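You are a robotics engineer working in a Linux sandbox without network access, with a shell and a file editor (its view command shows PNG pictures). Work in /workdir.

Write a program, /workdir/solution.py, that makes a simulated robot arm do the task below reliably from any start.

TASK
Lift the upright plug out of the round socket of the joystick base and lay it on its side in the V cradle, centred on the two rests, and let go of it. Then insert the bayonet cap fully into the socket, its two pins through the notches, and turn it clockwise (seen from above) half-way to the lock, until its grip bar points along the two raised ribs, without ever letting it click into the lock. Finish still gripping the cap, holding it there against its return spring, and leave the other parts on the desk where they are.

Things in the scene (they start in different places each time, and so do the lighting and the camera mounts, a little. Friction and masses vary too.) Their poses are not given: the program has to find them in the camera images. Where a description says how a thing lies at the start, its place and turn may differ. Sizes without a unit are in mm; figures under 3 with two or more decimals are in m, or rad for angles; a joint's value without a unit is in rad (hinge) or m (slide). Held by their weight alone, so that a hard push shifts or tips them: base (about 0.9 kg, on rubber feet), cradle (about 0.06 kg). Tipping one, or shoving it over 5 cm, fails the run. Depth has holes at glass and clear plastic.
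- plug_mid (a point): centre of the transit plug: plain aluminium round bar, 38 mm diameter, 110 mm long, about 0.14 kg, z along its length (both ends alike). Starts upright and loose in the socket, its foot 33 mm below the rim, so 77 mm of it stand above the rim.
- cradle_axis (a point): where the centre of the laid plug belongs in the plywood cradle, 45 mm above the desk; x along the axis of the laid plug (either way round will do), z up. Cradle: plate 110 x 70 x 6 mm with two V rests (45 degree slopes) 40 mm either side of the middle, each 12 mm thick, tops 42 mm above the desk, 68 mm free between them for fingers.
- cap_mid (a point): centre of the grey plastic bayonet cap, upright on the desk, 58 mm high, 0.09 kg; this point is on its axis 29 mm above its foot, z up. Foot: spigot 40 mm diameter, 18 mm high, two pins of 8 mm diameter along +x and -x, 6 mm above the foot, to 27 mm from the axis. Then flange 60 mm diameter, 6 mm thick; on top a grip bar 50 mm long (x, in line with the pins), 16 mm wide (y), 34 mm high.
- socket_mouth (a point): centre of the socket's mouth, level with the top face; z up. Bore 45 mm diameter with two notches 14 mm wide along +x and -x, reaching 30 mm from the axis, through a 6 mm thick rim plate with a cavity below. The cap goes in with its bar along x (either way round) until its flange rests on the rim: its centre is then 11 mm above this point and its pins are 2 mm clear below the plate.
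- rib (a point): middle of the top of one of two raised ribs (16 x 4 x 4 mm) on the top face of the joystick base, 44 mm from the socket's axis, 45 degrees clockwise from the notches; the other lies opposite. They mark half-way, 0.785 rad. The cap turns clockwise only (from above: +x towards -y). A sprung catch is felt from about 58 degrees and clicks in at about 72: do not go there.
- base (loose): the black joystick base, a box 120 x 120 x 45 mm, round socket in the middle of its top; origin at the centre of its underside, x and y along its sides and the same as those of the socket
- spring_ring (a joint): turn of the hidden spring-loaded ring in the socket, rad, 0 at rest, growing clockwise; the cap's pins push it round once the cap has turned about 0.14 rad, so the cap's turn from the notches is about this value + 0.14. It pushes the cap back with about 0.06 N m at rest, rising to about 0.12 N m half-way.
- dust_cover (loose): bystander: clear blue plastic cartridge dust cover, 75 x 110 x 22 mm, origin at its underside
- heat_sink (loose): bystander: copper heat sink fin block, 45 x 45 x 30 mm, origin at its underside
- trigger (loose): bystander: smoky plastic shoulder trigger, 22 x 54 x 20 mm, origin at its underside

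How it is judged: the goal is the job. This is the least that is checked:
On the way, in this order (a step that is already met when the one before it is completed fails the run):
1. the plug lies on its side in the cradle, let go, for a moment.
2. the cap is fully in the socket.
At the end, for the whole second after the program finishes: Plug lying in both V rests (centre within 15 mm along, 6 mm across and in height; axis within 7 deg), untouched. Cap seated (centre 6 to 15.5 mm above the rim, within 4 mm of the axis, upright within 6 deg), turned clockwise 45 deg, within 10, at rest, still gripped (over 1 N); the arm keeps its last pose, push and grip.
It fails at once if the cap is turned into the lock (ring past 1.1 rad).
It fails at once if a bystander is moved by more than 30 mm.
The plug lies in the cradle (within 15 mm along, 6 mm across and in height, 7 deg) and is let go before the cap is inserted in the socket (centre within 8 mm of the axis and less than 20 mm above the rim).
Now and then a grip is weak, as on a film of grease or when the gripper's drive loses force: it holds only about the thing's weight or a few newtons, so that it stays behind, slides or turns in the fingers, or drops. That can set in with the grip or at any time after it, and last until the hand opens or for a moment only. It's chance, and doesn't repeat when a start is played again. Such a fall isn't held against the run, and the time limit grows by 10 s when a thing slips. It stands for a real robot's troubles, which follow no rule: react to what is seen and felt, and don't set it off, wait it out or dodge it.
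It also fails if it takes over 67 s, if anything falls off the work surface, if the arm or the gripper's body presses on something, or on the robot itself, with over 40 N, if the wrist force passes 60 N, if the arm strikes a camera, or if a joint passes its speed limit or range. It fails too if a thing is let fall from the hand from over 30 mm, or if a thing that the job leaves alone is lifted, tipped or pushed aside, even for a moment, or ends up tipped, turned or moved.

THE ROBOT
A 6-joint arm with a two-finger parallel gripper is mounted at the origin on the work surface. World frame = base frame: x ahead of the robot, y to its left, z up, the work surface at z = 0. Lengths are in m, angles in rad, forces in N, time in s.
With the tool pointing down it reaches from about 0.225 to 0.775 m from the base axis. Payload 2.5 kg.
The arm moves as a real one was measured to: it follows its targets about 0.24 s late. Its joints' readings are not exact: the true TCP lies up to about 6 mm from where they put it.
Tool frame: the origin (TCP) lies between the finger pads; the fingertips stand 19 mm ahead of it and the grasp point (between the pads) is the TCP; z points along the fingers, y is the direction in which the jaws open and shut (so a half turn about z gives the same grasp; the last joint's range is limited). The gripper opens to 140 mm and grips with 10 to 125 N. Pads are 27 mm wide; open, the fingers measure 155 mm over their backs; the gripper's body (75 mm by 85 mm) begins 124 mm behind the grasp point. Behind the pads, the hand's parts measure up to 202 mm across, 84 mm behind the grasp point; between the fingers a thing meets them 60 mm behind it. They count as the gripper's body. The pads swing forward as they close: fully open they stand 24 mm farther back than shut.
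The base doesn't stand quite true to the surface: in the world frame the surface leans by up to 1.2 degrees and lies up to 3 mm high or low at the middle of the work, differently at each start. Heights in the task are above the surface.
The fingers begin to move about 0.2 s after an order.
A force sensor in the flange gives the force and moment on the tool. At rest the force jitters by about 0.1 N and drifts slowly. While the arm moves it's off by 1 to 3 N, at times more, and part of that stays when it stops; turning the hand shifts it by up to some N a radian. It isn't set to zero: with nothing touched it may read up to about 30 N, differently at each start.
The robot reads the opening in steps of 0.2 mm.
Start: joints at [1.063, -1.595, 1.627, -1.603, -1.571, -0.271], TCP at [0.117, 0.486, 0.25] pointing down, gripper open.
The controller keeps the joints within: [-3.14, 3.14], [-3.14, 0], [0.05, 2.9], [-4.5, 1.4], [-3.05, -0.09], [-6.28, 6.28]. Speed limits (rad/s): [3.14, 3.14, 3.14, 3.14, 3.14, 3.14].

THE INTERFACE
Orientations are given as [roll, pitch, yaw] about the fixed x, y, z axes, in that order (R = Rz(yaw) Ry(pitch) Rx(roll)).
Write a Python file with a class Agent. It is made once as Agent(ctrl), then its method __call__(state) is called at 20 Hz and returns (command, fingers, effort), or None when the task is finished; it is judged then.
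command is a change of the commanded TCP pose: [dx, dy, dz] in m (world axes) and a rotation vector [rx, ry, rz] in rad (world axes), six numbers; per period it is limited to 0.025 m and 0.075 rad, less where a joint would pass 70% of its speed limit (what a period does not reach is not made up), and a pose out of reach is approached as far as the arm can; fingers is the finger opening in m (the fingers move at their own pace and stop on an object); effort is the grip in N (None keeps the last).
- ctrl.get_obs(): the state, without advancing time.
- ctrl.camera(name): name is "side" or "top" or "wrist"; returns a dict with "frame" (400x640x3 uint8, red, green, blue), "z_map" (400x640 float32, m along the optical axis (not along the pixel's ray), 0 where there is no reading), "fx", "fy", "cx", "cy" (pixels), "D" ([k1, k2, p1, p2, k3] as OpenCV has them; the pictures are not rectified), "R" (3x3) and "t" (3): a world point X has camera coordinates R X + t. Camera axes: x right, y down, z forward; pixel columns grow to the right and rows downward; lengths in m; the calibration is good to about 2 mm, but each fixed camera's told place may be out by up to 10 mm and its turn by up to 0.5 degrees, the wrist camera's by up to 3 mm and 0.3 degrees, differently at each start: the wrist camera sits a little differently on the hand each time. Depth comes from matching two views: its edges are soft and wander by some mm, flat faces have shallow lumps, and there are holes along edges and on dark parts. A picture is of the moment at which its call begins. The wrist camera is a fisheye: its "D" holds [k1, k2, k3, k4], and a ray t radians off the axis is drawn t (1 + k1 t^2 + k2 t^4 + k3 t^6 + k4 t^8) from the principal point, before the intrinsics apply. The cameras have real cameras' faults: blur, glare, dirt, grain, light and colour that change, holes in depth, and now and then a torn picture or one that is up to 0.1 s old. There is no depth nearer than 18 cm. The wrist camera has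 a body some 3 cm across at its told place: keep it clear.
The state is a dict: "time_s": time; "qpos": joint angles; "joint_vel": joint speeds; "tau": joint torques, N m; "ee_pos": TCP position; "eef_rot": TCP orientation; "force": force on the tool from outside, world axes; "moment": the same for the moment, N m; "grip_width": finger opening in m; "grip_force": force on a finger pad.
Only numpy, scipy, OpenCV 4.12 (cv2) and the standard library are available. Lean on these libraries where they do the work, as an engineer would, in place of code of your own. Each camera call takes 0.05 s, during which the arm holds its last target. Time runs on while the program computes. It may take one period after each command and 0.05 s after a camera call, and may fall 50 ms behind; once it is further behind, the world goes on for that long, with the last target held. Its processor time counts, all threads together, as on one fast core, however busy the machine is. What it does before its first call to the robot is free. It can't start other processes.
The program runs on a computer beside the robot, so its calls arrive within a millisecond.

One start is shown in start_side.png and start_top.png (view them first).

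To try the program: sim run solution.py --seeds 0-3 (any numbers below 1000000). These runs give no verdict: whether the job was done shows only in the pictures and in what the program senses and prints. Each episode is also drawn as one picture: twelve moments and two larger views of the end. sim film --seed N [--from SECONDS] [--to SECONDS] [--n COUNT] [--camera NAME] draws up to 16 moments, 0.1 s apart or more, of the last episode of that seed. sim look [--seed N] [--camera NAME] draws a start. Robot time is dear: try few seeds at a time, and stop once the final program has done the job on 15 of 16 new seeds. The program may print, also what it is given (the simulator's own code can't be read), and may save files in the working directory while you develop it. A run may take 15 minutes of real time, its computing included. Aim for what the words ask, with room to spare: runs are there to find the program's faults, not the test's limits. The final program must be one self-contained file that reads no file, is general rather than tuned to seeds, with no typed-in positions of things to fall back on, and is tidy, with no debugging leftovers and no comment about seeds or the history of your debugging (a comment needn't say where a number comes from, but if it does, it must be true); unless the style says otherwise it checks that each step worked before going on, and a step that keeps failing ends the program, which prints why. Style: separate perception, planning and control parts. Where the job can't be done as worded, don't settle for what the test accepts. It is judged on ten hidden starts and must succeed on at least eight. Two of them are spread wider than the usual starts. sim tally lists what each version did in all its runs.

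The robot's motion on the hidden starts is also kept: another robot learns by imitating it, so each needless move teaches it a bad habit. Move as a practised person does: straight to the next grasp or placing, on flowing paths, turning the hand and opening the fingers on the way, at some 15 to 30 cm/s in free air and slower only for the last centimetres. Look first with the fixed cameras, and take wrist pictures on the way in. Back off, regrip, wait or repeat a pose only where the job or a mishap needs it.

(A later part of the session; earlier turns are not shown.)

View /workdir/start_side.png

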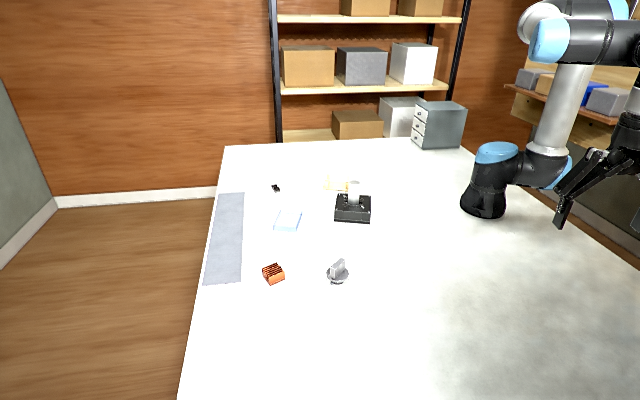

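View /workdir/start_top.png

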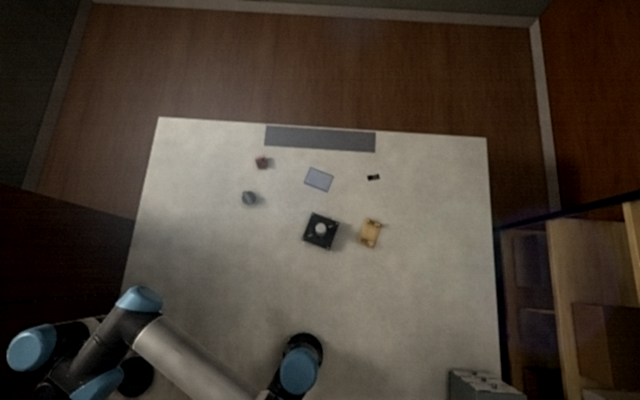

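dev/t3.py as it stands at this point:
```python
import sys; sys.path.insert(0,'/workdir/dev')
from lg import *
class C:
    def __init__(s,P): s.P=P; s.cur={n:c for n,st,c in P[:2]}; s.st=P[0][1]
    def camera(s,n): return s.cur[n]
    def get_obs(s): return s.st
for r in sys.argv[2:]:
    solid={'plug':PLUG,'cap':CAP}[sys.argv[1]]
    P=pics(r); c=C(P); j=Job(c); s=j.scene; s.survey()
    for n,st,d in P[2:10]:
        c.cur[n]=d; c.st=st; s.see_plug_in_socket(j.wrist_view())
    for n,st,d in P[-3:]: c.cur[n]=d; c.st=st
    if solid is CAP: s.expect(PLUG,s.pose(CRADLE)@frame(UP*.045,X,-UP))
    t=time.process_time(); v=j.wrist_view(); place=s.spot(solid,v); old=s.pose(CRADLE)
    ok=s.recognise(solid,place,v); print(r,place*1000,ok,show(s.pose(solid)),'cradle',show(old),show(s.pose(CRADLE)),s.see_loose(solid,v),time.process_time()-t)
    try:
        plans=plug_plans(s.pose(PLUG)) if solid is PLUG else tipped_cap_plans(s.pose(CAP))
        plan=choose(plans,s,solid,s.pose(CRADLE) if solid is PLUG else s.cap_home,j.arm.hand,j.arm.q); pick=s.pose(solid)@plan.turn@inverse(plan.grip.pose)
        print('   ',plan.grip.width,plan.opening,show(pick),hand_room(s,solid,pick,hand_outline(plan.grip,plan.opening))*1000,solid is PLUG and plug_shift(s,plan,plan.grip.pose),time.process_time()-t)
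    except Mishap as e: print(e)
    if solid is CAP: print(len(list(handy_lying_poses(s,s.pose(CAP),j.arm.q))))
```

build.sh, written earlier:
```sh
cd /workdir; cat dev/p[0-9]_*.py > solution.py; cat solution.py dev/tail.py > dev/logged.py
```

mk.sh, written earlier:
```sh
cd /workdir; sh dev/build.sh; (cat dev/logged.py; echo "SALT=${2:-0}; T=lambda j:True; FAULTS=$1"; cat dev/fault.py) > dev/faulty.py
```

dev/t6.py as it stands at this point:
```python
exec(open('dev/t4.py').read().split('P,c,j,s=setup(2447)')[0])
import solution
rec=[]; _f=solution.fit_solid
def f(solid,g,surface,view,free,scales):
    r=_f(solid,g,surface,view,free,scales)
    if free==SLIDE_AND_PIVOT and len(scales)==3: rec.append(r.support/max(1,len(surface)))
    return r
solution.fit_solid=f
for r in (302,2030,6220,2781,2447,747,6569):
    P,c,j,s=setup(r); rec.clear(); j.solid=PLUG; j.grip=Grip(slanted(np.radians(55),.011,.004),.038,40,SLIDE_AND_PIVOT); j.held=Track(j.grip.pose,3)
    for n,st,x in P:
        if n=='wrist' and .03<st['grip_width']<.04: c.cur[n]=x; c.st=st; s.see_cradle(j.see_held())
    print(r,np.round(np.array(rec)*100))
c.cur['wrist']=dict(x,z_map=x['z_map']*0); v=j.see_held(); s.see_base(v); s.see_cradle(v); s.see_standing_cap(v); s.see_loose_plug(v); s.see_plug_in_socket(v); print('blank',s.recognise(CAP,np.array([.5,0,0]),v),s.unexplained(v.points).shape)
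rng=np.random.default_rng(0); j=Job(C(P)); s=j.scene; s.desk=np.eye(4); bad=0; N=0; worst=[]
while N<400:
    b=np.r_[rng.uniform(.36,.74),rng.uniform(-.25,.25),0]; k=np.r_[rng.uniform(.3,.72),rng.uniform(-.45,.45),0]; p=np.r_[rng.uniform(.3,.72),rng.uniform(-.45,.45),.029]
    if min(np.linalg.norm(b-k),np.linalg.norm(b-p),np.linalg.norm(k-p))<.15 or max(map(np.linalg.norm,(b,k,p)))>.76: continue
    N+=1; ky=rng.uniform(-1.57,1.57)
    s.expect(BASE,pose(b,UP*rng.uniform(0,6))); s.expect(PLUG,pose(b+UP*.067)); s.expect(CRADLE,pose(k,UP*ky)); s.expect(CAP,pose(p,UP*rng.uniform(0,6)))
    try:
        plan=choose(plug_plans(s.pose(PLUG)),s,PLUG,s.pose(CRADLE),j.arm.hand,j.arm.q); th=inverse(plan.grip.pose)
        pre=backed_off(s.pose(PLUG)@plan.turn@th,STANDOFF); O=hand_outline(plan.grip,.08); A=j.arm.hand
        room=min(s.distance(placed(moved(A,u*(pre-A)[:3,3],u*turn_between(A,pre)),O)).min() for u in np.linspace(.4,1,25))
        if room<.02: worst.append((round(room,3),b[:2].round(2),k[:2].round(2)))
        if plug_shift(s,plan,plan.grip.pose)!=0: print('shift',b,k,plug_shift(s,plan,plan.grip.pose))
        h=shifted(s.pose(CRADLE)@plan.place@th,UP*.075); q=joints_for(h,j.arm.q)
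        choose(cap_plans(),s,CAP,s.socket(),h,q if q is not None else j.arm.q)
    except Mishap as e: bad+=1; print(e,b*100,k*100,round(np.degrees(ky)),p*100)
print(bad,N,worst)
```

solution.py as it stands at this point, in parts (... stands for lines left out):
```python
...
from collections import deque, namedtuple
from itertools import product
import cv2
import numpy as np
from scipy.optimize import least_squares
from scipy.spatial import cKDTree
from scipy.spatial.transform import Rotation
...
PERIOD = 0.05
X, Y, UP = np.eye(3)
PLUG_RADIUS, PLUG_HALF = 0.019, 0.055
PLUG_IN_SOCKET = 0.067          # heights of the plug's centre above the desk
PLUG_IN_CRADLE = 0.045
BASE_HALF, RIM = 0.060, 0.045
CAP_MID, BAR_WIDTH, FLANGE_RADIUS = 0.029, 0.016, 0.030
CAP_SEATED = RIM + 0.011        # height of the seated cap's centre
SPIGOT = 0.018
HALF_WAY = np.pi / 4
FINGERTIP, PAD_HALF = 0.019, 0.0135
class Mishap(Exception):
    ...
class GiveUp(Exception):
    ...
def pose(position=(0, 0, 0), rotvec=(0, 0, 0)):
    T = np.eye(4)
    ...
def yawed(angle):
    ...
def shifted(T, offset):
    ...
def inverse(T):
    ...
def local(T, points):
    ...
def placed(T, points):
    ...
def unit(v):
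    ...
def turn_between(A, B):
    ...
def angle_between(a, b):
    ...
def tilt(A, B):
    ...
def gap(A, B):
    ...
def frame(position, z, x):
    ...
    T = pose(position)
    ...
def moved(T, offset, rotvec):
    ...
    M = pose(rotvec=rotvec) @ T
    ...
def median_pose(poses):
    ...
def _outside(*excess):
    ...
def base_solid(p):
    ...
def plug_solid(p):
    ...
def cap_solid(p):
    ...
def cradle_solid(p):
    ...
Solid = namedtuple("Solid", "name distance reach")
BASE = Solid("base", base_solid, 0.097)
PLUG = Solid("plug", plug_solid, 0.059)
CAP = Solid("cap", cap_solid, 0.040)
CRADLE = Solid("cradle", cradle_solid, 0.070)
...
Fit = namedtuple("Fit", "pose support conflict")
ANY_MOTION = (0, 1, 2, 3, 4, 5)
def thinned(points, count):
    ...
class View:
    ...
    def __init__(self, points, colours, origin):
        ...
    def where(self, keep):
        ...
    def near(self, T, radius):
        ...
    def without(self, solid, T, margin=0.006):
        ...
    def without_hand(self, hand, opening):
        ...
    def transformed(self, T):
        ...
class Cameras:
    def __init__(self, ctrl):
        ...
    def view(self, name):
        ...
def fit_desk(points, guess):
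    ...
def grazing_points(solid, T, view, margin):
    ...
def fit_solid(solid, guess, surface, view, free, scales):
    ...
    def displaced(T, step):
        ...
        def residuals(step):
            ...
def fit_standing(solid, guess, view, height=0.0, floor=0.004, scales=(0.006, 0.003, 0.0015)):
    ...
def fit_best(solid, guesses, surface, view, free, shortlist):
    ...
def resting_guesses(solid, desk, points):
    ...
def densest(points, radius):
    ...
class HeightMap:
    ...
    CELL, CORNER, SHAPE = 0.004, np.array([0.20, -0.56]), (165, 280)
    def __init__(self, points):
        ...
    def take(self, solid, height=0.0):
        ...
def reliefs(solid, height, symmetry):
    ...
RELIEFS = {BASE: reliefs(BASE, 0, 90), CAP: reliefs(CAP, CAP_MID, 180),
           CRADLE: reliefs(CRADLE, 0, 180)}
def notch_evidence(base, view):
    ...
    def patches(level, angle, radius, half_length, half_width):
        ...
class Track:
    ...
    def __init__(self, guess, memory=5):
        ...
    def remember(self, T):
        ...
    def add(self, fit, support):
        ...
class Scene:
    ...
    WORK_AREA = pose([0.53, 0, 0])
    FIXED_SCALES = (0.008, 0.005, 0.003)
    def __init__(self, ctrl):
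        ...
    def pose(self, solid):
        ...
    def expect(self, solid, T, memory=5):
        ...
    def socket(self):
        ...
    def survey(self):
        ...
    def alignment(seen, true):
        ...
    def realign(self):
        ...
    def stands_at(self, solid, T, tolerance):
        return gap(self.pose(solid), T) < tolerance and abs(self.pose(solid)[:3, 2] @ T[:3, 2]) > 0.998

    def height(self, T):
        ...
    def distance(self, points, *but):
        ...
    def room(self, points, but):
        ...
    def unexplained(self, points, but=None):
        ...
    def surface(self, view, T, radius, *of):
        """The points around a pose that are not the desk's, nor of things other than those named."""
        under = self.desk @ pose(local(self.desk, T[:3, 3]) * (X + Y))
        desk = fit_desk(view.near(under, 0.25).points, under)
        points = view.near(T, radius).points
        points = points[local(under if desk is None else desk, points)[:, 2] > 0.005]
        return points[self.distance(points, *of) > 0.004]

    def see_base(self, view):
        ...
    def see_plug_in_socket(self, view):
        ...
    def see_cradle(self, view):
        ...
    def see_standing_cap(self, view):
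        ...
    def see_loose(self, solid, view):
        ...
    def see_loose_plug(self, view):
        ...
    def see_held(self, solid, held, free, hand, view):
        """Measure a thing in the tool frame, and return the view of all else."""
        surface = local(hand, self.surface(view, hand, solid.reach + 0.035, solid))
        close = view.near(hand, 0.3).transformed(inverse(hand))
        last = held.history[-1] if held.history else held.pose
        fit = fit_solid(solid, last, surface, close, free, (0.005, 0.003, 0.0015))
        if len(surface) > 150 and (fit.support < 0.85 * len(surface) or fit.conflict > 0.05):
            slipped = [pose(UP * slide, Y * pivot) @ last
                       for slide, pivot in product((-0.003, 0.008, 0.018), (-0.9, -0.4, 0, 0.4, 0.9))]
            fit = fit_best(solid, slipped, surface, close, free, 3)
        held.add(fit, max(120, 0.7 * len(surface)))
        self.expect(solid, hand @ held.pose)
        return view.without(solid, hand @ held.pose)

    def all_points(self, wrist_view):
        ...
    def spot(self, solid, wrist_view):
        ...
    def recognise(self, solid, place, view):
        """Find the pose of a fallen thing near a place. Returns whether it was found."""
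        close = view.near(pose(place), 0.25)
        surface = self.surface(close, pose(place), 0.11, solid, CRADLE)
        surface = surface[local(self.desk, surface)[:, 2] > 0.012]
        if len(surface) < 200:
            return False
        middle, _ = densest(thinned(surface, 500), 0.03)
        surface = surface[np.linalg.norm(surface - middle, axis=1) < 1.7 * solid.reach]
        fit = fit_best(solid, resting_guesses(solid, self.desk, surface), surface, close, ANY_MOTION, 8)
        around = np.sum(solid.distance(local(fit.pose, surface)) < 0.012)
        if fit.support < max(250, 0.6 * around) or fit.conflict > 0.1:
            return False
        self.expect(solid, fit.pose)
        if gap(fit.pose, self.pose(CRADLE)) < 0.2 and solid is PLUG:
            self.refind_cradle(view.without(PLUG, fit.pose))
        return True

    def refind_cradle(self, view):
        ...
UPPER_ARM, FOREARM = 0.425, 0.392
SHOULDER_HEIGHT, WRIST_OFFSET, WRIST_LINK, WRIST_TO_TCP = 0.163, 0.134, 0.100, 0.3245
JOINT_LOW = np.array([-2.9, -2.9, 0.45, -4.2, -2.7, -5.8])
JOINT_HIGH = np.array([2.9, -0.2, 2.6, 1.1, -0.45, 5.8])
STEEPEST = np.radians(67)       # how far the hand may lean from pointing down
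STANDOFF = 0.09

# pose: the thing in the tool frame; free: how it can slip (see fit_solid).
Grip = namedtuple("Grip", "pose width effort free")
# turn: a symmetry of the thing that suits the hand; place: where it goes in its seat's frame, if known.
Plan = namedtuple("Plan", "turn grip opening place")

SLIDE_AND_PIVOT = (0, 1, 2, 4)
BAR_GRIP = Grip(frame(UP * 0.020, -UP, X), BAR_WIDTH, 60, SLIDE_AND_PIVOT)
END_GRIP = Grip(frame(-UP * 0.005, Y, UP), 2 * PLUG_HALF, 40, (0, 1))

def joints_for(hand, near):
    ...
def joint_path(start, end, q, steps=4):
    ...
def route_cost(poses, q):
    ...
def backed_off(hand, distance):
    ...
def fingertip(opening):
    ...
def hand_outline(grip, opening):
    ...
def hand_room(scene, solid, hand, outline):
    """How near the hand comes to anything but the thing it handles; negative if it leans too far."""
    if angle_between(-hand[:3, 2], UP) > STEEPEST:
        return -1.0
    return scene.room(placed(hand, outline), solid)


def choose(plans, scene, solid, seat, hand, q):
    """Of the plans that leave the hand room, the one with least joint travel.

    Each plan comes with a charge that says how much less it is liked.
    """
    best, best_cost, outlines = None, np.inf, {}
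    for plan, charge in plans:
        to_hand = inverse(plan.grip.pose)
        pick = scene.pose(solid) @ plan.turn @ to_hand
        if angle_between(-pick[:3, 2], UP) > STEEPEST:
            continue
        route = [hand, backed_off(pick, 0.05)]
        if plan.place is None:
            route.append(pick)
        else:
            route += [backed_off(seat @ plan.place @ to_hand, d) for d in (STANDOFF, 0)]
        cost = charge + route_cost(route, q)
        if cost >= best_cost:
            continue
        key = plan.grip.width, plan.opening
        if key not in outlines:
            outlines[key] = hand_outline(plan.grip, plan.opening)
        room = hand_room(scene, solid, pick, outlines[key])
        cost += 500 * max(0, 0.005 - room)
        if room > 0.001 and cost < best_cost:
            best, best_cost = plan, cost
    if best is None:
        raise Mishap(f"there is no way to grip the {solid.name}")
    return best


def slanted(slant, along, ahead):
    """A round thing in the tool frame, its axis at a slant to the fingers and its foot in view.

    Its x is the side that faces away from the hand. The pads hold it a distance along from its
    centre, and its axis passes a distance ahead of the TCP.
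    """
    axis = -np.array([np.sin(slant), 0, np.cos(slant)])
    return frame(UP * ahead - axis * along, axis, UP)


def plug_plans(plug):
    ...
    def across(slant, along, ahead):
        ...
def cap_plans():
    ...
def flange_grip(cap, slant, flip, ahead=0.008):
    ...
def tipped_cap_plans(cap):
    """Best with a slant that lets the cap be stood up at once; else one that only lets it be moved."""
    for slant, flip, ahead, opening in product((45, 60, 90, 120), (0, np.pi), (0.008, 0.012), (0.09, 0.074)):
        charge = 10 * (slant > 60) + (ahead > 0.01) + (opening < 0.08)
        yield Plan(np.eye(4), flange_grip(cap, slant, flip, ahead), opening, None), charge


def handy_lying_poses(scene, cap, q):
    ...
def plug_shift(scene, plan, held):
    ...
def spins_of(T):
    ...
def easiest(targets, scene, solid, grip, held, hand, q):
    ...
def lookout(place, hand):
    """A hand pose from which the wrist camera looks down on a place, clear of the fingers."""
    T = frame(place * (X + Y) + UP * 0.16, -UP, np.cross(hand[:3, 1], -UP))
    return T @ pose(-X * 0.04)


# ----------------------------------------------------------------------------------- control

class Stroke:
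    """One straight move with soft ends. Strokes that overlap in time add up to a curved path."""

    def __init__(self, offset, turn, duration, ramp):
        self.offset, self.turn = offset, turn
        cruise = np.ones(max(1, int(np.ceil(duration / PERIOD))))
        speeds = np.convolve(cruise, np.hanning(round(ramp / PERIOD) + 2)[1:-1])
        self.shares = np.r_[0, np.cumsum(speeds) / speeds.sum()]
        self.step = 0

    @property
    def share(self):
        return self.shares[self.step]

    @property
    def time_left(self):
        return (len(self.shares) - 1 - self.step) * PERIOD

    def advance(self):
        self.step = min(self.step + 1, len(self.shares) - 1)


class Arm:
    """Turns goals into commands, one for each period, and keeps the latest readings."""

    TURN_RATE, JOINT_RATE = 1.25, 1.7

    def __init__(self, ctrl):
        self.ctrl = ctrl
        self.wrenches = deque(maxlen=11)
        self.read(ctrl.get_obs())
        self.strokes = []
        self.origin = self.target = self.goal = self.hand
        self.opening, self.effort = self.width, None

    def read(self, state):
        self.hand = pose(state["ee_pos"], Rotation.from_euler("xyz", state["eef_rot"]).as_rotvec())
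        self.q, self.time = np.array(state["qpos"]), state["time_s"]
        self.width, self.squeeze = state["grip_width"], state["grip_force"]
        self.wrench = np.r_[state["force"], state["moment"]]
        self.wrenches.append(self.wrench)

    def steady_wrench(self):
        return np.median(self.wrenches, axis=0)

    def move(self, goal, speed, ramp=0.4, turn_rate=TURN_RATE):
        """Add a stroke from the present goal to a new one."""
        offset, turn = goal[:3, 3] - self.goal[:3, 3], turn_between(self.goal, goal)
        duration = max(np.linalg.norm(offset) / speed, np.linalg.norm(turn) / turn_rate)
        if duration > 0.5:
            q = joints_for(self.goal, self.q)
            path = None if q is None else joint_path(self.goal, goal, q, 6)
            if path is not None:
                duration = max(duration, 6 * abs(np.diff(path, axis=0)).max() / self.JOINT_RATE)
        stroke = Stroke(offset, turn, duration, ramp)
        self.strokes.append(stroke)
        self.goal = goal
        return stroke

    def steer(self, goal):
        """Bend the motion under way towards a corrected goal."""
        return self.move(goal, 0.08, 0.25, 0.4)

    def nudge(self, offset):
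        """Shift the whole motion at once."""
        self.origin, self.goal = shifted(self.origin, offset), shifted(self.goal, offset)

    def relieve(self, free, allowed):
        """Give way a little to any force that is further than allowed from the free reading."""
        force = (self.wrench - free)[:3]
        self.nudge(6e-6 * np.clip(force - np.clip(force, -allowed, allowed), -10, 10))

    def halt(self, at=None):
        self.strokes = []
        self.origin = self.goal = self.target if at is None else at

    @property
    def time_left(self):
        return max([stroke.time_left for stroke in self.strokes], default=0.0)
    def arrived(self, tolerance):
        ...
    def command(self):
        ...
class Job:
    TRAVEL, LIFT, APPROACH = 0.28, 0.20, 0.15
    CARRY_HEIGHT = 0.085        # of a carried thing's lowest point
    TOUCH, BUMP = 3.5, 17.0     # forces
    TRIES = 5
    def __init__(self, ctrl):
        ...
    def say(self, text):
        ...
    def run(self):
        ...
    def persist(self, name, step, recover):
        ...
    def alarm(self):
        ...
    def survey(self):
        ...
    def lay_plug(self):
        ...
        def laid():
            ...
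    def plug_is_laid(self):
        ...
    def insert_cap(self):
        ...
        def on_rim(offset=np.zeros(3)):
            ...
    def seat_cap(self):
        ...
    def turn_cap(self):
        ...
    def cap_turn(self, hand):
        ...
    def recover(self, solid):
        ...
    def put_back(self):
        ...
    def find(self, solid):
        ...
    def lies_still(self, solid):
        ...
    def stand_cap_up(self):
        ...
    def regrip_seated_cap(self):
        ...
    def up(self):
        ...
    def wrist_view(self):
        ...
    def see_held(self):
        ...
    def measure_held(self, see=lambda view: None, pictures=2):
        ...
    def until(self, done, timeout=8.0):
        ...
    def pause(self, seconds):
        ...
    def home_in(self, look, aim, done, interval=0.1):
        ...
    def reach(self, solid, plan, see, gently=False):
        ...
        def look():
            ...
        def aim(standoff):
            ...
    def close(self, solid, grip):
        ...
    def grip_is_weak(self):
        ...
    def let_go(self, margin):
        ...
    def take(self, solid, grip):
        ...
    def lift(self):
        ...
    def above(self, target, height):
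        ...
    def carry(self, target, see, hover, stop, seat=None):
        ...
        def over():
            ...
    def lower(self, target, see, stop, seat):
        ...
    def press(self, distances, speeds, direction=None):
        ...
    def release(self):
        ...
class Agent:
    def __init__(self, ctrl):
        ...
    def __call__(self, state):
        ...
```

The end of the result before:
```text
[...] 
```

```bash
cd /workdir; python3 - <<'E'
s=open('dev/p3_plan.py').read()
a=s.index("def choose("); b=s.index("def slanted")
s=s[:a]+'''def travel_room(scene, start, end, outline):
    """How near the hand comes to anything over the later part of a straight move."""
    offset, turn = end[:3, 3] - start[:3, 3], turn_between(start, end)
    swept = [placed(moved(start, s * offset, s * turn), outline) for s in np.linspace(0.5, 1, 11)]
    return scene.distance(np.vstack(swept)).min()


def choose(plans, scene, solid, seat, hand, q):
    """Of the plans that leave the hand room, the one with least joint travel.

    Each plan comes with a charge that says how much less it is liked.
    """
    costed = []
    for plan, charge in plans:
        to_hand = inverse(plan.grip.pose)
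        pick = scene.pose(solid) @ plan.turn @ to_hand
        if angle_between(-pick[:3, 2], UP) > STEEPEST:
            continue
        route = [hand, backed_off(pick, 0.05)]
        if plan.place is None:
            route.append(pick)
        else:
            route += [backed_off(seat @ plan.place @ to_hand, d) for d in (STANDOFF, 0)]
        costed.append((charge + route_cost(route, q), plan, pick))
    best, best_cost = None, np.inf
    for cost, plan, pick in sorted(costed, key=lambda entry: entry[0]):
        if cost >= best_cost:
            break
        outline = hand_outline(plan.grip, plan.opening)
        room = hand_room(scene, solid, pick, outline)
        cost += 500 * max(0, 0.005 - room)
        cost += 400 * max(0, 0.025 - travel_room(scene, hand, backed_off(pick, 0.075), outline))
        if room > 0.001 and cost < best_cost:
            best, best_cost = plan, cost
    if best is None:
        raise Mishap(f"there is no way to grip the {solid.name}")
    return best


'''+s[b:]
open('dev/p3_plan.py','w').write(s)
s=open('dev/t6.py').read()
a=s.index("import solution"); b=s.index("rng=np")
s=s[:a]+"P=pics(302)\n"+s[b:]
s=s.replace("pre=backed_off(s.pose(PLUG)@plan.turn@th,STANDOFF);","pre=backed_off(s.pose(PLUG)@plan.turn@th,STANDOFF); pick=s.pose(PLUG)@plan.turn@th;")
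s=s.replace("""        room=min(s.distance(placed(moved(A,u*(pre-A)[:3,3],u*turn_between(A,pre)),O)).min() for u in np.linspace(.4,1,25))
        if room<.02:""","""        arm=Arm(C(P)); st=arm.move(pre,.28,.5); room=1
        while arm.time_left>0:
            if st is not None and st.time_left<.45: arm.move(pick,.15); st=None
            arm.command(); room=min(room,s.distance(placed(arm.target,O[:72]if 0 else O[abs(abs(O[:,1])-.019)>.0001][abs(O[abs(abs(O[:,1])-.019)>.0001][:,1])>.039])).min() if gap(arm.target,pick)>.03 else 1)
        if room<.014:""")
open('dev/t6.py','w').write(s)
E
sh dev/build.sh; OPENBLAS_NUM_THREADS=1 python3 dev/t6.py; OPENBLAS_NUM_THREADS=1 python3 dev/t3.py plug 302 2>&1 | head -0; sed -n '/^# ----.* job/,$p' solution.py; awk 'length>100{print FILENAME": "FNR": "length}' solution.py; wc -l solution.py
```

```text
0 400 []
# --------------------------------------------------------------------------------------- job
# Steps are generators: each yield lets one period pass.

class Job:
    TRAVEL, LIFT, APPROACH = 0.28, 0.20, 0.15
    CARRY_HEIGHT = 0.085        # of a carried thing's lowest point
    TOUCH, BUMP = 3.5, 17.0     # forces
    TRIES = 5

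    def __init__(self, ctrl):
        self.ctrl, self.arm, self.scene = ctrl, Arm(ctrl), Scene(ctrl)
        self.solid = self.grip = self.held = None       # what is in the hand, and how
        self.taken_from = self.seated_hand = self.free_wrench = None

    def say(self, text):
        print(f"{self.arm.time:5.1f} s  {text}")

    def run(self):
        yield from self.persist("survey the desk", self.survey, lambda: self.pause(0.1))
        yield from self.persist("lay the plug", self.lay_plug, lambda: self.recover(PLUG))
        yield from self.persist("insert the cap", self.insert_cap, lambda: self.recover(CAP))
        yield from self.persist("turn the cap", self.turn_cap, self.regrip_seated_cap)

    def persist(self, name, step, recover):
        for attempt in range(self.TRIES):
            try:
                if attempt:
                    yield from recover()
                yield from step()
                return
            except Mishap as mishap:
                self.say(f"trying to {name}: {mishap}")
                self.arm.halt()
        raise GiveUp(f"could not {name} in {self.TRIES} tries")

    def alarm(self):
        """What has gone wrong in this period, whatever the step, or None."""
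        arm = self.arm
        if self.held and arm.width < 0.5 * self.grip.width:
            self.held = None
            return Mishap(f"the {self.solid.name} has slipped out of the fingers")
        moving = gap(arm.target, arm.hand) > 0.01
        if moving and np.linalg.norm((arm.wrench - arm.steady_wrench())[:3]) > self.BUMP:
            arm.halt(arm.hand)
            return Mishap("the hand has bumped into something")
        return None

    # ---- the steps

    def survey(self):
        self.scene.survey()
        yield

    def lay_plug(self):
        arm, scene = self.arm, self.scene
        if self.plug_is_laid():
            return
        plan = choose(plug_plans(scene.pose(PLUG)), scene, PLUG, scene.pose(CRADLE), arm.goal, arm.q)
        if scene.stands_at(PLUG, scene.pose(BASE) @ pose(UP * PLUG_IN_SOCKET), 0.005):
            yield from self.reach(PLUG, plan, scene.see_plug_in_socket)
        else:
            yield from self.reach(PLUG, plan, scene.see_loose_plug, gently=True)
        yield from self.take(PLUG, plan.grip)

        def laid():
            shift = plug_shift(scene, plan, self.held.pose)
            if shift is None:
                raise Mishap("the plug has slipped too far in the fingers")
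            return scene.pose(CRADLE) @ pose(X * shift) @ plan.place

        yield from self.carry(laid, scene.see_cradle, hover=0.07, stop=0.006)
        yield from self.press([0, 0.003, 0.014], [0.015, 0.008, 0.008])
        yield from self.release()
        for _ in range(3):
            if scene.see_loose(PLUG, self.wrist_view()) and self.plug_is_laid():
                self.say("the plug lies in the cradle")
                return
            yield
        raise Mishap("the plug does not lie right in the cradle")

    def plug_is_laid(self):
        plug = inverse(self.scene.pose(CRADLE)) @ self.scene.pose(PLUG)
        along, across, above = abs(plug[:3, 3] - UP * PLUG_IN_CRADLE)
        return (along < 0.009 and across < 0.008 and above < 0.005
                and abs(plug[1, 2]) < 0.12 and abs(plug[2, 2]) < 0.06)

    def insert_cap(self):
        arm, scene = self.arm, self.scene
        for _ in range(2):
            if tilt(scene.pose(CAP), scene.desk) > np.radians(45):
                yield from self.stand_cap_up()
        plan = choose(cap_plans(), scene, CAP, scene.socket(), arm.goal, arm.q)
        if scene.stands_at(CAP, scene.cap_home, 0.02):
            yield from self.reach(CAP, plan, scene.see_standing_cap)
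        else:
            yield from self.reach(CAP, plan, lambda view: scene.see_loose(CAP, view), gently=True)
        if scene.stands_at(CAP, scene.socket() @ plan.place, 0.004):       # it has fallen in
            self.seated_hand, self.free_wrench = arm.goal, arm.steady_wrench()
            yield from self.close(CAP, plan.grip)
            yield from self.measure_held()
            return
        yield from self.take(CAP, plan.grip)

        def on_rim(offset=np.zeros(3)):
            if gap(self.held.pose, plan.grip.pose) > 0.014 or tilt(self.held.pose, plan.grip.pose) > 0.2:
                raise Mishap("the cap has slipped too far in the fingers")
            return scene.socket() @ pose(offset + UP * SPIGOT) @ plan.place

        scene.expect(BASE, scene.pose(BASE), 7)
        yield from self.carry(on_rim, scene.see_base, hover=0.035, stop=0.005, seat=BASE)
        ring = [0.0025 * yawed(angle)[:3, 0] for angle in np.arange(6) * np.pi / 3]
        for offset in [np.zeros(3)] + ring + [None]:
            if (yield from self.seat_cap()):
                self.say("the cap is seated")
                return
            if offset is None:
                raise Mishap("the cap does not go in")
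            self.say("the cap has met the rim")
            rise = max(0, local(arm.hand @ self.held.pose, on_rim()[:3, 3])[2]) + 0.004
            arm.move(shifted(arm.goal, self.up() * rise), 0.05, 0.15)
            yield from self.until(lambda: arm.arrived(0.002))
            yield from self.lower(lambda: on_rim(offset), scene.see_base, 0.005, BASE)

    def seat_cap(self):
        """Push the cap down from just above the rim. Returns whether its flange is on the rim."""
        arm, scene = self.arm, self.scene
        yield from self.press([0.008, 0.010, 0.019, 0.021, 0.026], [0.012, 0.015, 0.015, 0.007, 0.007])
        yield from self.measure_held()
        cap = inverse(scene.socket()) @ arm.hand @ self.held.pose
        seated = abs(cap[2, 3] - CAP_SEATED) < 0.0025 and tilt(cap, np.eye(4)) < 0.07
        if seated:
            self.seated_hand = arm.goal
        return seated

    def turn_cap(self):
        """Turn about the cap's own axis until its bar points along the ribs, and check it."""
        arm, scene = self.arm, self.scene
        if self.grip_is_weak():
            raise Mishap("the grip is too weak for the spring")
        axis = self.held.pose.copy()
        axis[1, 3] = 0      # the jaws centre the bar more exactly than the camera sees it
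        arm.move(arm.goal @ axis @ yawed(-HALF_WAY - self.cap_turn(arm.goal)) @ inverse(axis),
                 0.05, 0.4, 0.65)
        deadline = arm.time + 4
        while not arm.arrived(0.002):
            if arm.time > deadline:
                raise Mishap("the cap does not turn")
            if arm.width > BAR_WIDTH + 0.0015:
                raise Mishap("the spring is prising the fingers apart")
            arm.relieve(self.free_wrench, 5.0)      # the reading itself shifts as the hand turns
            yield
        scene.expect(BASE, scene.pose(BASE))
        yield from self.measure_held(scene.see_base, 3)
        if self.grip_is_weak() or arm.width > BAR_WIDTH + 0.0015:
            raise Mishap("the grip is too weak for the spring")
        cap = inverse(scene.socket()) @ arm.hand @ self.held.pose
        turn = -self.cap_turn(arm.hand)
        if np.linalg.norm(cap[:3, 3] - UP * CAP_SEATED) > 0.006 or abs(turn - HALF_WAY) > 0.1:
            raise Mishap("the cap is not seated along the ribs")
        self.say(f"holding the cap turned {np.degrees(turn):.1f} degrees clockwise, "
                 f"its centre {1000 * (cap[2, 3] - RIM):.1f} mm above the rim")

    def cap_turn(self, hand):
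        """The bar's angle from the notches, anticlockwise, if the hand is at the given pose."""
        bar = (inverse(self.scene.socket()) @ hand @ self.held.pose)[:2, 0]
        return (np.arctan2(bar[1], bar[0]) + np.pi / 2) % np.pi - np.pi / 2

    # ---- recovery

    def recover(self, solid):
        """Put down what is badly held; look for the thing unless it has just been stood up."""
        if self.held:
            yield from self.put_back()
            if abs(self.scene.pose(solid)[2, 2]) > 0.95:
                return
        yield from self.find(solid)

    def put_back(self):
        """Stand the held thing where it started or, if the grip does not allow that, lay it down."""
        arm, scene = self.arm, self.scene
        self.lift()
        yield from self.until(lambda: arm.time_left < 0.3)
        yield from self.measure_held()
        on_rim = scene.pose(BASE) @ pose(UP * (RIM + PLUG_HALF))
        if self.solid is CAP:
            choices = spins_of(scene.cap_home), handy_lying_poses(scene, self.taken_from, arm.q)
        else:
            choices = spins_of(on_rim), [self.taken_from]
        for targets in choices:
            target = easiest(targets, scene, self.solid, self.grip, self.held.pose, arm.goal, arm.q)
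            if target is not None:
                break
        else:
            raise Mishap(f"there is no way to put the {self.solid.name} down")
        if gap(target, on_rim) < 0.001:
            in_base = inverse(scene.pose(BASE)) @ target
            scene.expect(BASE, scene.pose(BASE))
            yield from self.carry(lambda: scene.pose(BASE) @ in_base, scene.see_base, 0.04, 0.005)
            yield from self.press([0.008, 0.012, 0.032, 0.036, 0.044],
                                  [0.012, 0.018, 0.018, 0.008, 0.008])
        else:
            yield from self.carry(lambda: target, lambda view: None, 0.08, 0.008)
            yield from self.press([0.024], [0.011])
        yield from self.release()
        yield from self.until(lambda: arm.time_left < 0.1)

    def find(self, solid):
        arm, scene = self.arm, self.scene
        arm.opening = 0.09
        rise = (0.16 if solid is PLUG else 0.14) - scene.height(arm.goal)
        arm.move(shifted(arm.goal, self.up() * max(rise, 0)), self.LIFT)
        yield from self.until(lambda: arm.arrived(0.005))
        for attempt in range(5):
            if attempt:
                place = scene.spot(solid, self.wrist_view())
                if place is None:
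                    yield
                    continue
                arm.move(lookout(place, arm.goal), self.TRAVEL)
                yield from self.until(lambda: arm.arrived(0.003))
                if not scene.recognise(solid, place, self.wrist_view()):
                    continue
            if (yield from self.lies_still(solid)):
                self.say(f"found the {solid.name} again")
                return
        raise Mishap(f"the {solid.name} is not found")

    def lies_still(self, solid):
        """Whether two wrist pictures show the thing at the same pose."""
        poses = []
        for _ in range(3):
            self.scene.expect(solid, self.scene.pose(solid))
            if self.scene.see_loose(solid, self.wrist_view()):
                poses.append(self.scene.pose(solid))
            yield
            if len(poses) > 1 and gap(*poses[-2:]) < 0.002:
                return True
        return False

    def stand_cap_up(self):
        arm, scene = self.arm, self.scene
        plan = choose(tipped_cap_plans(scene.pose(CAP)), scene, CAP, None, arm.goal, arm.q)
        yield from self.reach(CAP, plan, lambda view: scene.see_loose(CAP, view), gently=True)
        yield from self.take(CAP, plan.grip)
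        yield from self.recover(CAP)

    def regrip_seated_cap(self):
        """Let the spring back and take a fresh grip on the bar."""
        arm = self.arm
        arm.move(self.seated_hand, 0.05, 0.3, 0.65)
        yield from self.until(lambda: arm.arrived(0.002))
        if self.held:
            yield from self.let_go(0.018)
        slid = CAP_SEATED + BAR_GRIP.pose[2, 3] - local(self.scene.socket(), arm.goal[:3, 3])[2]
        arm.move(shifted(arm.goal, self.up() * slid), 0.05)
        yield from self.close(CAP, BAR_GRIP)
        yield from self.measure_held()

    # ---- moves

    def up(self):
        return self.scene.pose(BASE)[:3, 2]

    def wrist_view(self):
        self.arm.read(self.ctrl.get_obs())
        return self.scene.cameras.view("wrist").without_hand(self.arm.hand, self.arm.width)

    def see_held(self):
        """Take a wrist picture, measure the held thing in it, and return the view of all else."""
        view = self.wrist_view()
        view = self.scene.see_held(self.solid, self.held, self.grip.free, self.arm.hand, view)
        if self.held.misses > 5:
            self.held.misses = 0
            raise Mishap(f"the {self.solid.name} is not seen in the fingers")
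        return view

    def measure_held(self, see=lambda view: None, pictures=2):
        self.held = Track(self.held.pose)
        while self.held.sightings < pictures:
            see(self.see_held())
            yield

    def until(self, done, timeout=8.0):
        deadline = self.arm.time + timeout
        while not done():
            if self.arm.time > deadline:
                raise Mishap("the arm or the fingers do not get there")
            yield

    def pause(self, seconds):
        for _ in range(round(seconds / PERIOD)):
            yield

    def home_in(self, look, aim, done, interval=0.1):
        """Take wrist pictures on the move, and steer by them."""
        deadline = self.arm.time + 1.5 * self.arm.time_left + 2
        while not done():
            if self.arm.time > deadline:
                raise Mishap("the wrist camera does not find what it looks for")
            look()
            self.arm.steer(aim())
            yield from self.pause(interval)

    def reach(self, solid, plan, see, gently=False):
        """Bring the open fingers around a thing, in one sweep that ends along the fingers."""
        arm, scene = self.arm, self.scene
        scene.expect(solid, scene.pose(solid) @ plan.turn)
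        track = scene.things[solid]

        def look():
            see(self.wrist_view())

        def aim(standoff):
            return backed_off(track.pose @ inverse(plan.grip.pose), standoff)

        arm.opening = plan.opening
        travel = arm.move(aim(STANDOFF), self.TRAVEL, 0.5)
        yield from self.until(lambda: travel.time_left < 0.65)
        yield from self.home_in(look, lambda: aim(STANDOFF),
                                lambda: travel.time_left < (0.05 if gently else 0.45))
        short = 0.04 if gently else 0.0
        approach = arm.move(aim(short), self.APPROACH)
        yield from self.home_in(look, lambda: aim(short),
                                lambda: approach.time_left < 0.35 and track.sightings >= 3)
        if gently:
            yield from self.until(lambda: arm.arrived(0.004))
            if (yield from self.press([0, short], [0.025, 0.025], arm.goal[:3, 2])):
                raise Mishap(f"something is in the way of the {solid.name}")

    def close(self, solid, grip):
        """Close the fingers on a thing. Returns whether the pads press as they should."""
        arm = self.arm
        yield from self.until(lambda: arm.arrived(0.005))
        arm.opening, arm.effort = 0.0, grip.effort
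        deadline = arm.time + 0.9
        yield from self.until(lambda: arm.squeeze > 0.6 * grip.effort or arm.time > deadline)
        if abs(arm.width - grip.width) > 0.007:
            raise Mishap(f"the fingers have missed the {solid.name}")
        self.solid, self.grip = solid, grip
        self.held = Track(grip.pose, 3 if solid is PLUG else 5)
        return not self.grip_is_weak()

    def grip_is_weak(self):
        return self.arm.squeeze < 0.3 * self.grip.effort

    def let_go(self, margin):
        self.scene.expect(self.solid, self.arm.hand @ self.held.pose)
        self.held, self.arm.opening = None, self.grip.width + margin
        yield from self.until(lambda: self.arm.width > self.grip.width + 0.004)

    def take(self, solid, grip):
        """Grip and lift; grip afresh if the pads go slack before the thing is well off its seat.

        Returns while still rising, once the thing is free to move sideways.
        """
        arm = self.arm
        start, self.taken_from = arm.goal, arm.goal @ grip.pose
        for _ in range(3):
            if (yield from self.close(solid, grip)):
                stroke = self.lift()
                yield from self.until(lambda: stroke.share > 0.6 or (
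                    self.grip_is_weak() and gap(arm.hand, start) < 0.008))
                if stroke.share > 0.6:
                    return
                arm.halt(arm.hand)
            self.say("the grip has gone weak")
            yield from self.let_go(0.02)
            arm.move(start, 0.08, 0.2)
        raise Mishap("the grip stays weak")

    def lift(self):
        arm = self.arm
        rise = self.CARRY_HEIGHT + self.solid.reach - self.scene.height(arm.goal @ self.held.pose)
        return arm.move(shifted(arm.goal, self.up() * max(rise, 0)), self.LIFT)

    def above(self, target, height):
        """The hand pose that holds the thing at a height above its target."""
        return shifted(target @ inverse(self.held.pose), self.up() * height)

    def carry(self, target, see, hover, stop, seat=None):
        """Carry the held thing over and down to just above its target, watching it on the way.

        A slanting hand comes in along its fingers, which keeps the target in the camera's view.
        """
        def over():
            hand = self.above(target(), hover)
            return shifted(hand, -1.3 * hover * hand[:3, 2] * (X + Y))

        travel = self.arm.move(over(), self.TRAVEL)
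        yield from self.pause(0.2)
        for time_left, interval in ((0.9, 0.25), (0.35, 0.1)):
            yield from self.home_in(lambda: see(self.see_held()), over,
                                    lambda: travel.time_left < time_left, interval)
        yield from self.lower(target, see, stop, seat)

    def lower(self, target, see, stop, seat):
        """Go down to just above the target, having seen the held thing and its seat enough."""
        arm = self.arm
        tracks = [self.held] + ([self.scene.things[seat]] if seat else [])
        wanted = [track.sightings + 4 for track in tracks]
        stroke = arm.move(self.above(target(), stop), 0.07 if seat else 0.14, 0.35)
        yield from self.home_in(
            lambda: see(self.see_held()), lambda: self.above(target(), stop),
            lambda: stroke.time_left < 0.15 and all(t.sightings >= n for t, n in zip(tracks, wanted)))
        yield from self.until(lambda: arm.arrived(0.005))

    def press(self, distances, speeds, direction=None):
        """Creep on, at the speed given for each distance, until something pushes back.

        Returns whether it did.
        """
        arm = self.arm
        direction = -self.up() if direction is None else direction
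        self.free_wrench = free = arm.steady_wrench()
        travelled, deadline = 0.0, arm.time + 6
        while arm.time < deadline and not (travelled >= distances[-1] and arm.arrived(0.0008)):
            if (free - arm.wrench)[:3] @ direction > self.TOUCH:
                lag = direction @ (arm.goal - arm.hand)[:3, 3]
                arm.halt(shifted(arm.goal, -direction * lag))
                return True
            step = min(np.interp(travelled, distances, speeds) * PERIOD, distances[-1] - travelled)
            travelled += step
            arm.nudge(direction * step)
            arm.relieve(free, 2.5)
            yield
        return False

    def release(self):
        """Let go and rise; returns while still rising, once the fingers are clear."""
        yield from self.let_go(0.02)
        stroke = self.arm.move(shifted(self.arm.goal, self.up() * 0.075), self.LIFT)
        yield from self.until(lambda: stroke.share > 0.5)


class Agent:
    def __init__(self, ctrl):
        self.job = Job(ctrl)
        self.steps = self.job.run()

    def __call__(self, state):
        job = self.job
        job.arm.read(state)
        alarm = job.alarm()
        try:
            if alarm:
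                self.steps.throw(alarm)
            else:
                next(self.steps)
        except StopIteration:
            return None
        except GiveUp as reason:
            job.say(f"stopping: {reason}")
            return None
        return job.arm.command()
solution.py: 504: 103
solution.py: 530: 101
solution.py: 592: 102
solution.py: 621: 104
solution.py: 652: 104
solution.py: 729: 101
solution.py: 820: 103
solution.py: 821: 109
solution.py: 1029: 101
solution.py: 1076: 105
solution.py: 1098: 103
solution.py: 1150: 101
solution.py: 1375: 102
1425 solution.py
```

```bash
cd /workdir; python3 - <<'E'
import re
s=open('dev/p5_job.py').read()
def cut(a,b):
    global s
    i=s.index(a); j=s.index(b,i); t=s[i:j]; s=s[:i]+s[j:]; return t
moves=cut("    # ---- moves\n","class Agent").replace("    # ---- moves\n\n","")
head=cut("class Job:","    def run(self)")
alarm=cut("    def alarm(self)","    # ---- the steps")
head=head.replace("class Job:\n",'''class Moves:
    """Moves guided by the wrist camera and the force sensor.

    They are generators: each yield lets one period pass.
    """

''').replace("    TRIES = 5\n","").replace("3.5, 17.0","4.5, 17.0").replace("self.taken_from = self.seated_hand = self.free_wrench = None","self.taken_from = self.free_wrench = None").replace("= 0.28, 0.20, 0.15","= 0.28, 0.20, 0.15     # speeds")
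moves=moves.replace('''    def until(self, done, timeout=8.0):
        deadline = self.arm.time + timeout
        while not done():
            if self.arm.time > deadline:
''','''    def until(self, done):
        deadline = self.arm.time + self.arm.time_left + 2
        while not done():
            if self.arm.time > deadline:
                self.arm.restart()
''')
moves=moves.replace('''        yield from self.home_in(
            lambda: see(self.see_held()), lambda: self.above(target(), stop),
            lambda: stroke.time_left < 0.15 and all(t.sightings >= n for t, n in zip(tracks, wanted)))
''','''
        def done():
            return stroke.time_left < 0.15 and all(t.sightings >= n for t, n in zip(tracks, wanted))

        yield from self.home_in(lambda: see(self.see_held()),
                                lambda: self.above(target(), stop), done)
''').replace("self.press([0, short], [0.025, 0.025], arm.goal[:3, 2])","self.press([short], [0.025], arm.goal[:3, 2])")
moves=moves.replace('''        """Go down to just above the target, having seen the held thing and its seat enough."""''','''        """Go down to just above the target; more slowly if a tight seat has to be measured too."""''')
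moves=moves.replace('''        """Bring the open fingers around a thing, in one sweep that ends along the fingers."""''','''        """Bring the open fingers around a thing, in one sweep that ends along the fingers.

        Gently, for a fallen thing, means feeling the way over the last centimetres.
        """''')
moves=moves.replace('''    def up(self):
''','''    def up(self):
        """Square to the desk."""
''')
s=s.replace("# Steps are generators: each yield lets one period pass.\n\n",'''
class Job(Moves):
    """The steps of the job, each with its check and its way back from a mishap."""

    TRIES = 5

    def __init__(self, ctrl):
        super().__init__(ctrl)
        self.seated_hand = None

''')
s=s.replace("class Agent","\nclass Agent")
s=s.replace("        plan = choose(plug_plans(scene.pose(PLUG)), scene, PLUG, scene.pose(CRADLE), arm.goal, arm.q)\n","        plans = plug_plans(scene.pose(PLUG))\n        plan = choose(plans, scene, PLUG, scene.pose(CRADLE), arm.goal, arm.q)\n")
s=s.replace("""            if gap(self.held.pose, plan.grip.pose) > 0.014 or tilt(self.held.pose, plan.grip.pose) > 0.2:
""","""            held = self.held.pose
            if gap(held, plan.grip.pose) > 0.014 or tilt(held, plan.grip.pose) > 0.2:
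""")
s=s.replace("self.press([0.008, 0.010, 0.019, 0.021, 0.026], [0.012, 0.015, 0.015, 0.007, 0.007])","self.press([0.008, 0.010, 0.019, 0.021, 0.026],\n                              [0.012, 0.015, 0.015, 0.007, 0.007])")
s=s.replace("Stand the held thing where it started or, if the grip does not allow that, lay it down.","Stand the held thing where it started or, if the grip forbids that, lay it down.")
open('dev/p5_job.py','w').write(s)
c=open('dev/p4_ctrl.py').read()
c=c.replace('''    @property
    def time_left(self):
        return max(''','''    def restart(self):
        """Go on from where the arm has come to rest, when it has fallen short of its target."""
        self.target = self.hand
        self.halt()

    @property
    def time_left(self):
        return max(''')
open('dev/p4_ctrl.py','w').write(c+head+alarm+moves)
def rep(f,*prs):
    t=open(f).read()
    for a,b in prs:
        assert a in t,a; t=t.replace(a,b)
    open(f,'w').write(t)
rep('dev/p2_scene.py',
("        return gap(self.pose(solid), T) < tolerance and abs(self.pose(solid)[:3, 2] @ T[:3, 2]) > 0.998","        seen = self.pose(solid)\n        return gap(seen, T) < tolerance and abs(seen[:3, 2] @ T[:3, 2]) > 0.998"),
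("The points around a pose that are not the desk's, nor of things other than those named.","The points around a pose, less those of the desk and of the things not named."),
("""            slipped = [pose(UP * slide, Y * pivot) @ last
                       for slide, pivot in product((-0.003, 0.008, 0.018), (-0.9, -0.4, 0, 0.4, 0.9))]
""","""            slips = product((-0.003, 0.008, 0.018), (-0.9, -0.4, 0, 0.4, 0.9))
            slipped = [pose(UP * slide, Y * pivot) @ last for slide, pivot in slips]
"""),
("        fit = fit_best(solid, resting_guesses(solid, self.desk, surface), surface, close, ANY_MOTION, 8)","        guesses = resting_guesses(solid, self.desk, surface)\n        fit = fit_best(solid, guesses, surface, close, ANY_MOTION, 8)"))
rep('dev/p3_plan.py',
("# turn: a symmetry of the thing that suits the hand; place: where it goes in its seat's frame, if known.","# turn: a symmetry of the thing that suits the hand; place: its goal in its seat's frame, or None."),
("How near the hand comes to anything but the thing it handles; negative if it leans too far.","How near the hand is to anything but the thing it handles; negative if it leans too far."),
("Best with a slant that lets the cap be stood up at once; else one that only lets it be moved.","Best at a slant that lets the cap be stood up at once; else one that lets it be moved."),
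("    for slant, flip, ahead, opening in product((45, 60, 90, 120), (0, np.pi), (0.008, 0.012), (0.09, 0.074)):","    for slant, flip, ahead, opening in product((45, 60, 90, 120), (0, np.pi), (0.008, 0.012),\n                                               (0.09, 0.074)):"))
E
sh dev/mk.sh "[('plugweak',PLUG,T,0.8,1.6,3,-.00004),('capweak',CAP,T,0.8,1.5,2.5,-.00003)]"; awk 'length>100{print FILENAME": "FNR": "$0}' solution.py; grep -n -B3 -A1 '^class Agent' solution.py; sim run dev/faulty.py --seeds 19-22
```

```text
1433-        yield from self.measure_held()
1434-
1435-
1436:class Agent:
1437-    def __init__(self, ctrl):
seed 19: ran (39.54 s, 1.64 s of it while the program computed)
  peaks (forces smoothed over 0.04 s; joint_speed as a share of its limit): {'wrist_N': 10.97, 'joint_speed': 0.24}
  printed:
      fault plugweak at 6.08
      6.8 s  trying to lay the plug: the plug has slipped too far in the fingers
      9.4 s  trying to lay the plug: the plug has slipped out of the fingers
     12.0 s  found the plug again
     16.9 s  trying to lay the plug: the plug has slipped too far in the fingers
     22.4 s  found the plug again
     27.3 s  trying to lay the plug: the plug has slipped too far in the fingers
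     32.8 s  found the plug again
     37.7 s  trying to lay the plug: the plug has slipped too far in the fingers
     37.7 s  stopping: could not lay the plug in 5 tries
    /workdir/data/r_2465
seed 20: ran (35.55 s, 0.95 s of it while the program computed)
  peaks (forces smoothed over 0.04 s; joint_speed as a share of its limit): {'wrist_N': 16.24, 'joint_speed': 0.39}
  printed:
      fault plugweak at 5.91
      6.9 s  trying to lay the plug: the plug has slipped too far in the fingers
      9.3 s  trying to lay the plug: the plug has slipped out of the fingers
     11.6 s  found the plug again
     21.3 s  the plug lies in the cradle
      fault capweak at 25.94
     31.7 s  the cap is seated
     33.8 s  holding the cap turned 44.8 degrees clockwise, its centre 11.5 mm above the rim
    /workdir/data/r_5585
seed 21: ran (57.52 s, 2.22 s of it while the program computed)
  peaks (forces smoothed over 0.04 s; joint_speed as a share of its limit): {'wrist_N': 15.4, 'joint_speed': 0.39}
  printed:
      fault plugweak at 6.16
      7.0 s  trying to lay the plug: the plug has slipped too far in the fingers
      9.5 s  trying to lay the plug: the plug has slipped out of the fingers
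     12.0 s  found the plug again
     21.1 s  the plug lies in the cradle
      fault capweak at 25.60
     27.2 s  trying to insert the cap: the cap is not seen in the fingers
     28.1 s  trying to insert the cap: the cap is not seen in the fingers
     28.5 s  trying to insert the cap: the cap has slipped out of the fingers
     31.6 s  found the cap again
     53.3 s  the cap is seated
     55.4 s  holding the cap turned 44.8 degrees clockwise, its centre 11.2 mm above the rim
    /workdir/data/r_3840
seed 22: ran (34.98 s, 0.78 s of it while the program computed)
  peaks (forces smoothed over 0.04 s; joint_speed as a share of its limit): {'wrist_N': 21.36, 'joint_speed': 0.33}
  printed:
      fault plugweak at 6.06
      7.0 s  trying to lay the plug: the plug has slipped too far in the fingers
     21.6 s  the plug lies in the cradle
      fault capweak at 26.82
     31.1 s  the cap is seated
     33.2 s  holding the cap turned 44.8 degrees clockwise, its centre 11.1 mm above the rim
    /workdir/data/r_1908
seed 19 drawn, picture: /workdir/pics/film_43_19.png
seed 20 drawn, picture: /workdir/pics/film_43_20.png
seed 21 drawn, picture: /workdir/pics/film_43_21.png
seed 22 drawn, picture: /workdir/pics/film_43_22.png
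4 run
```

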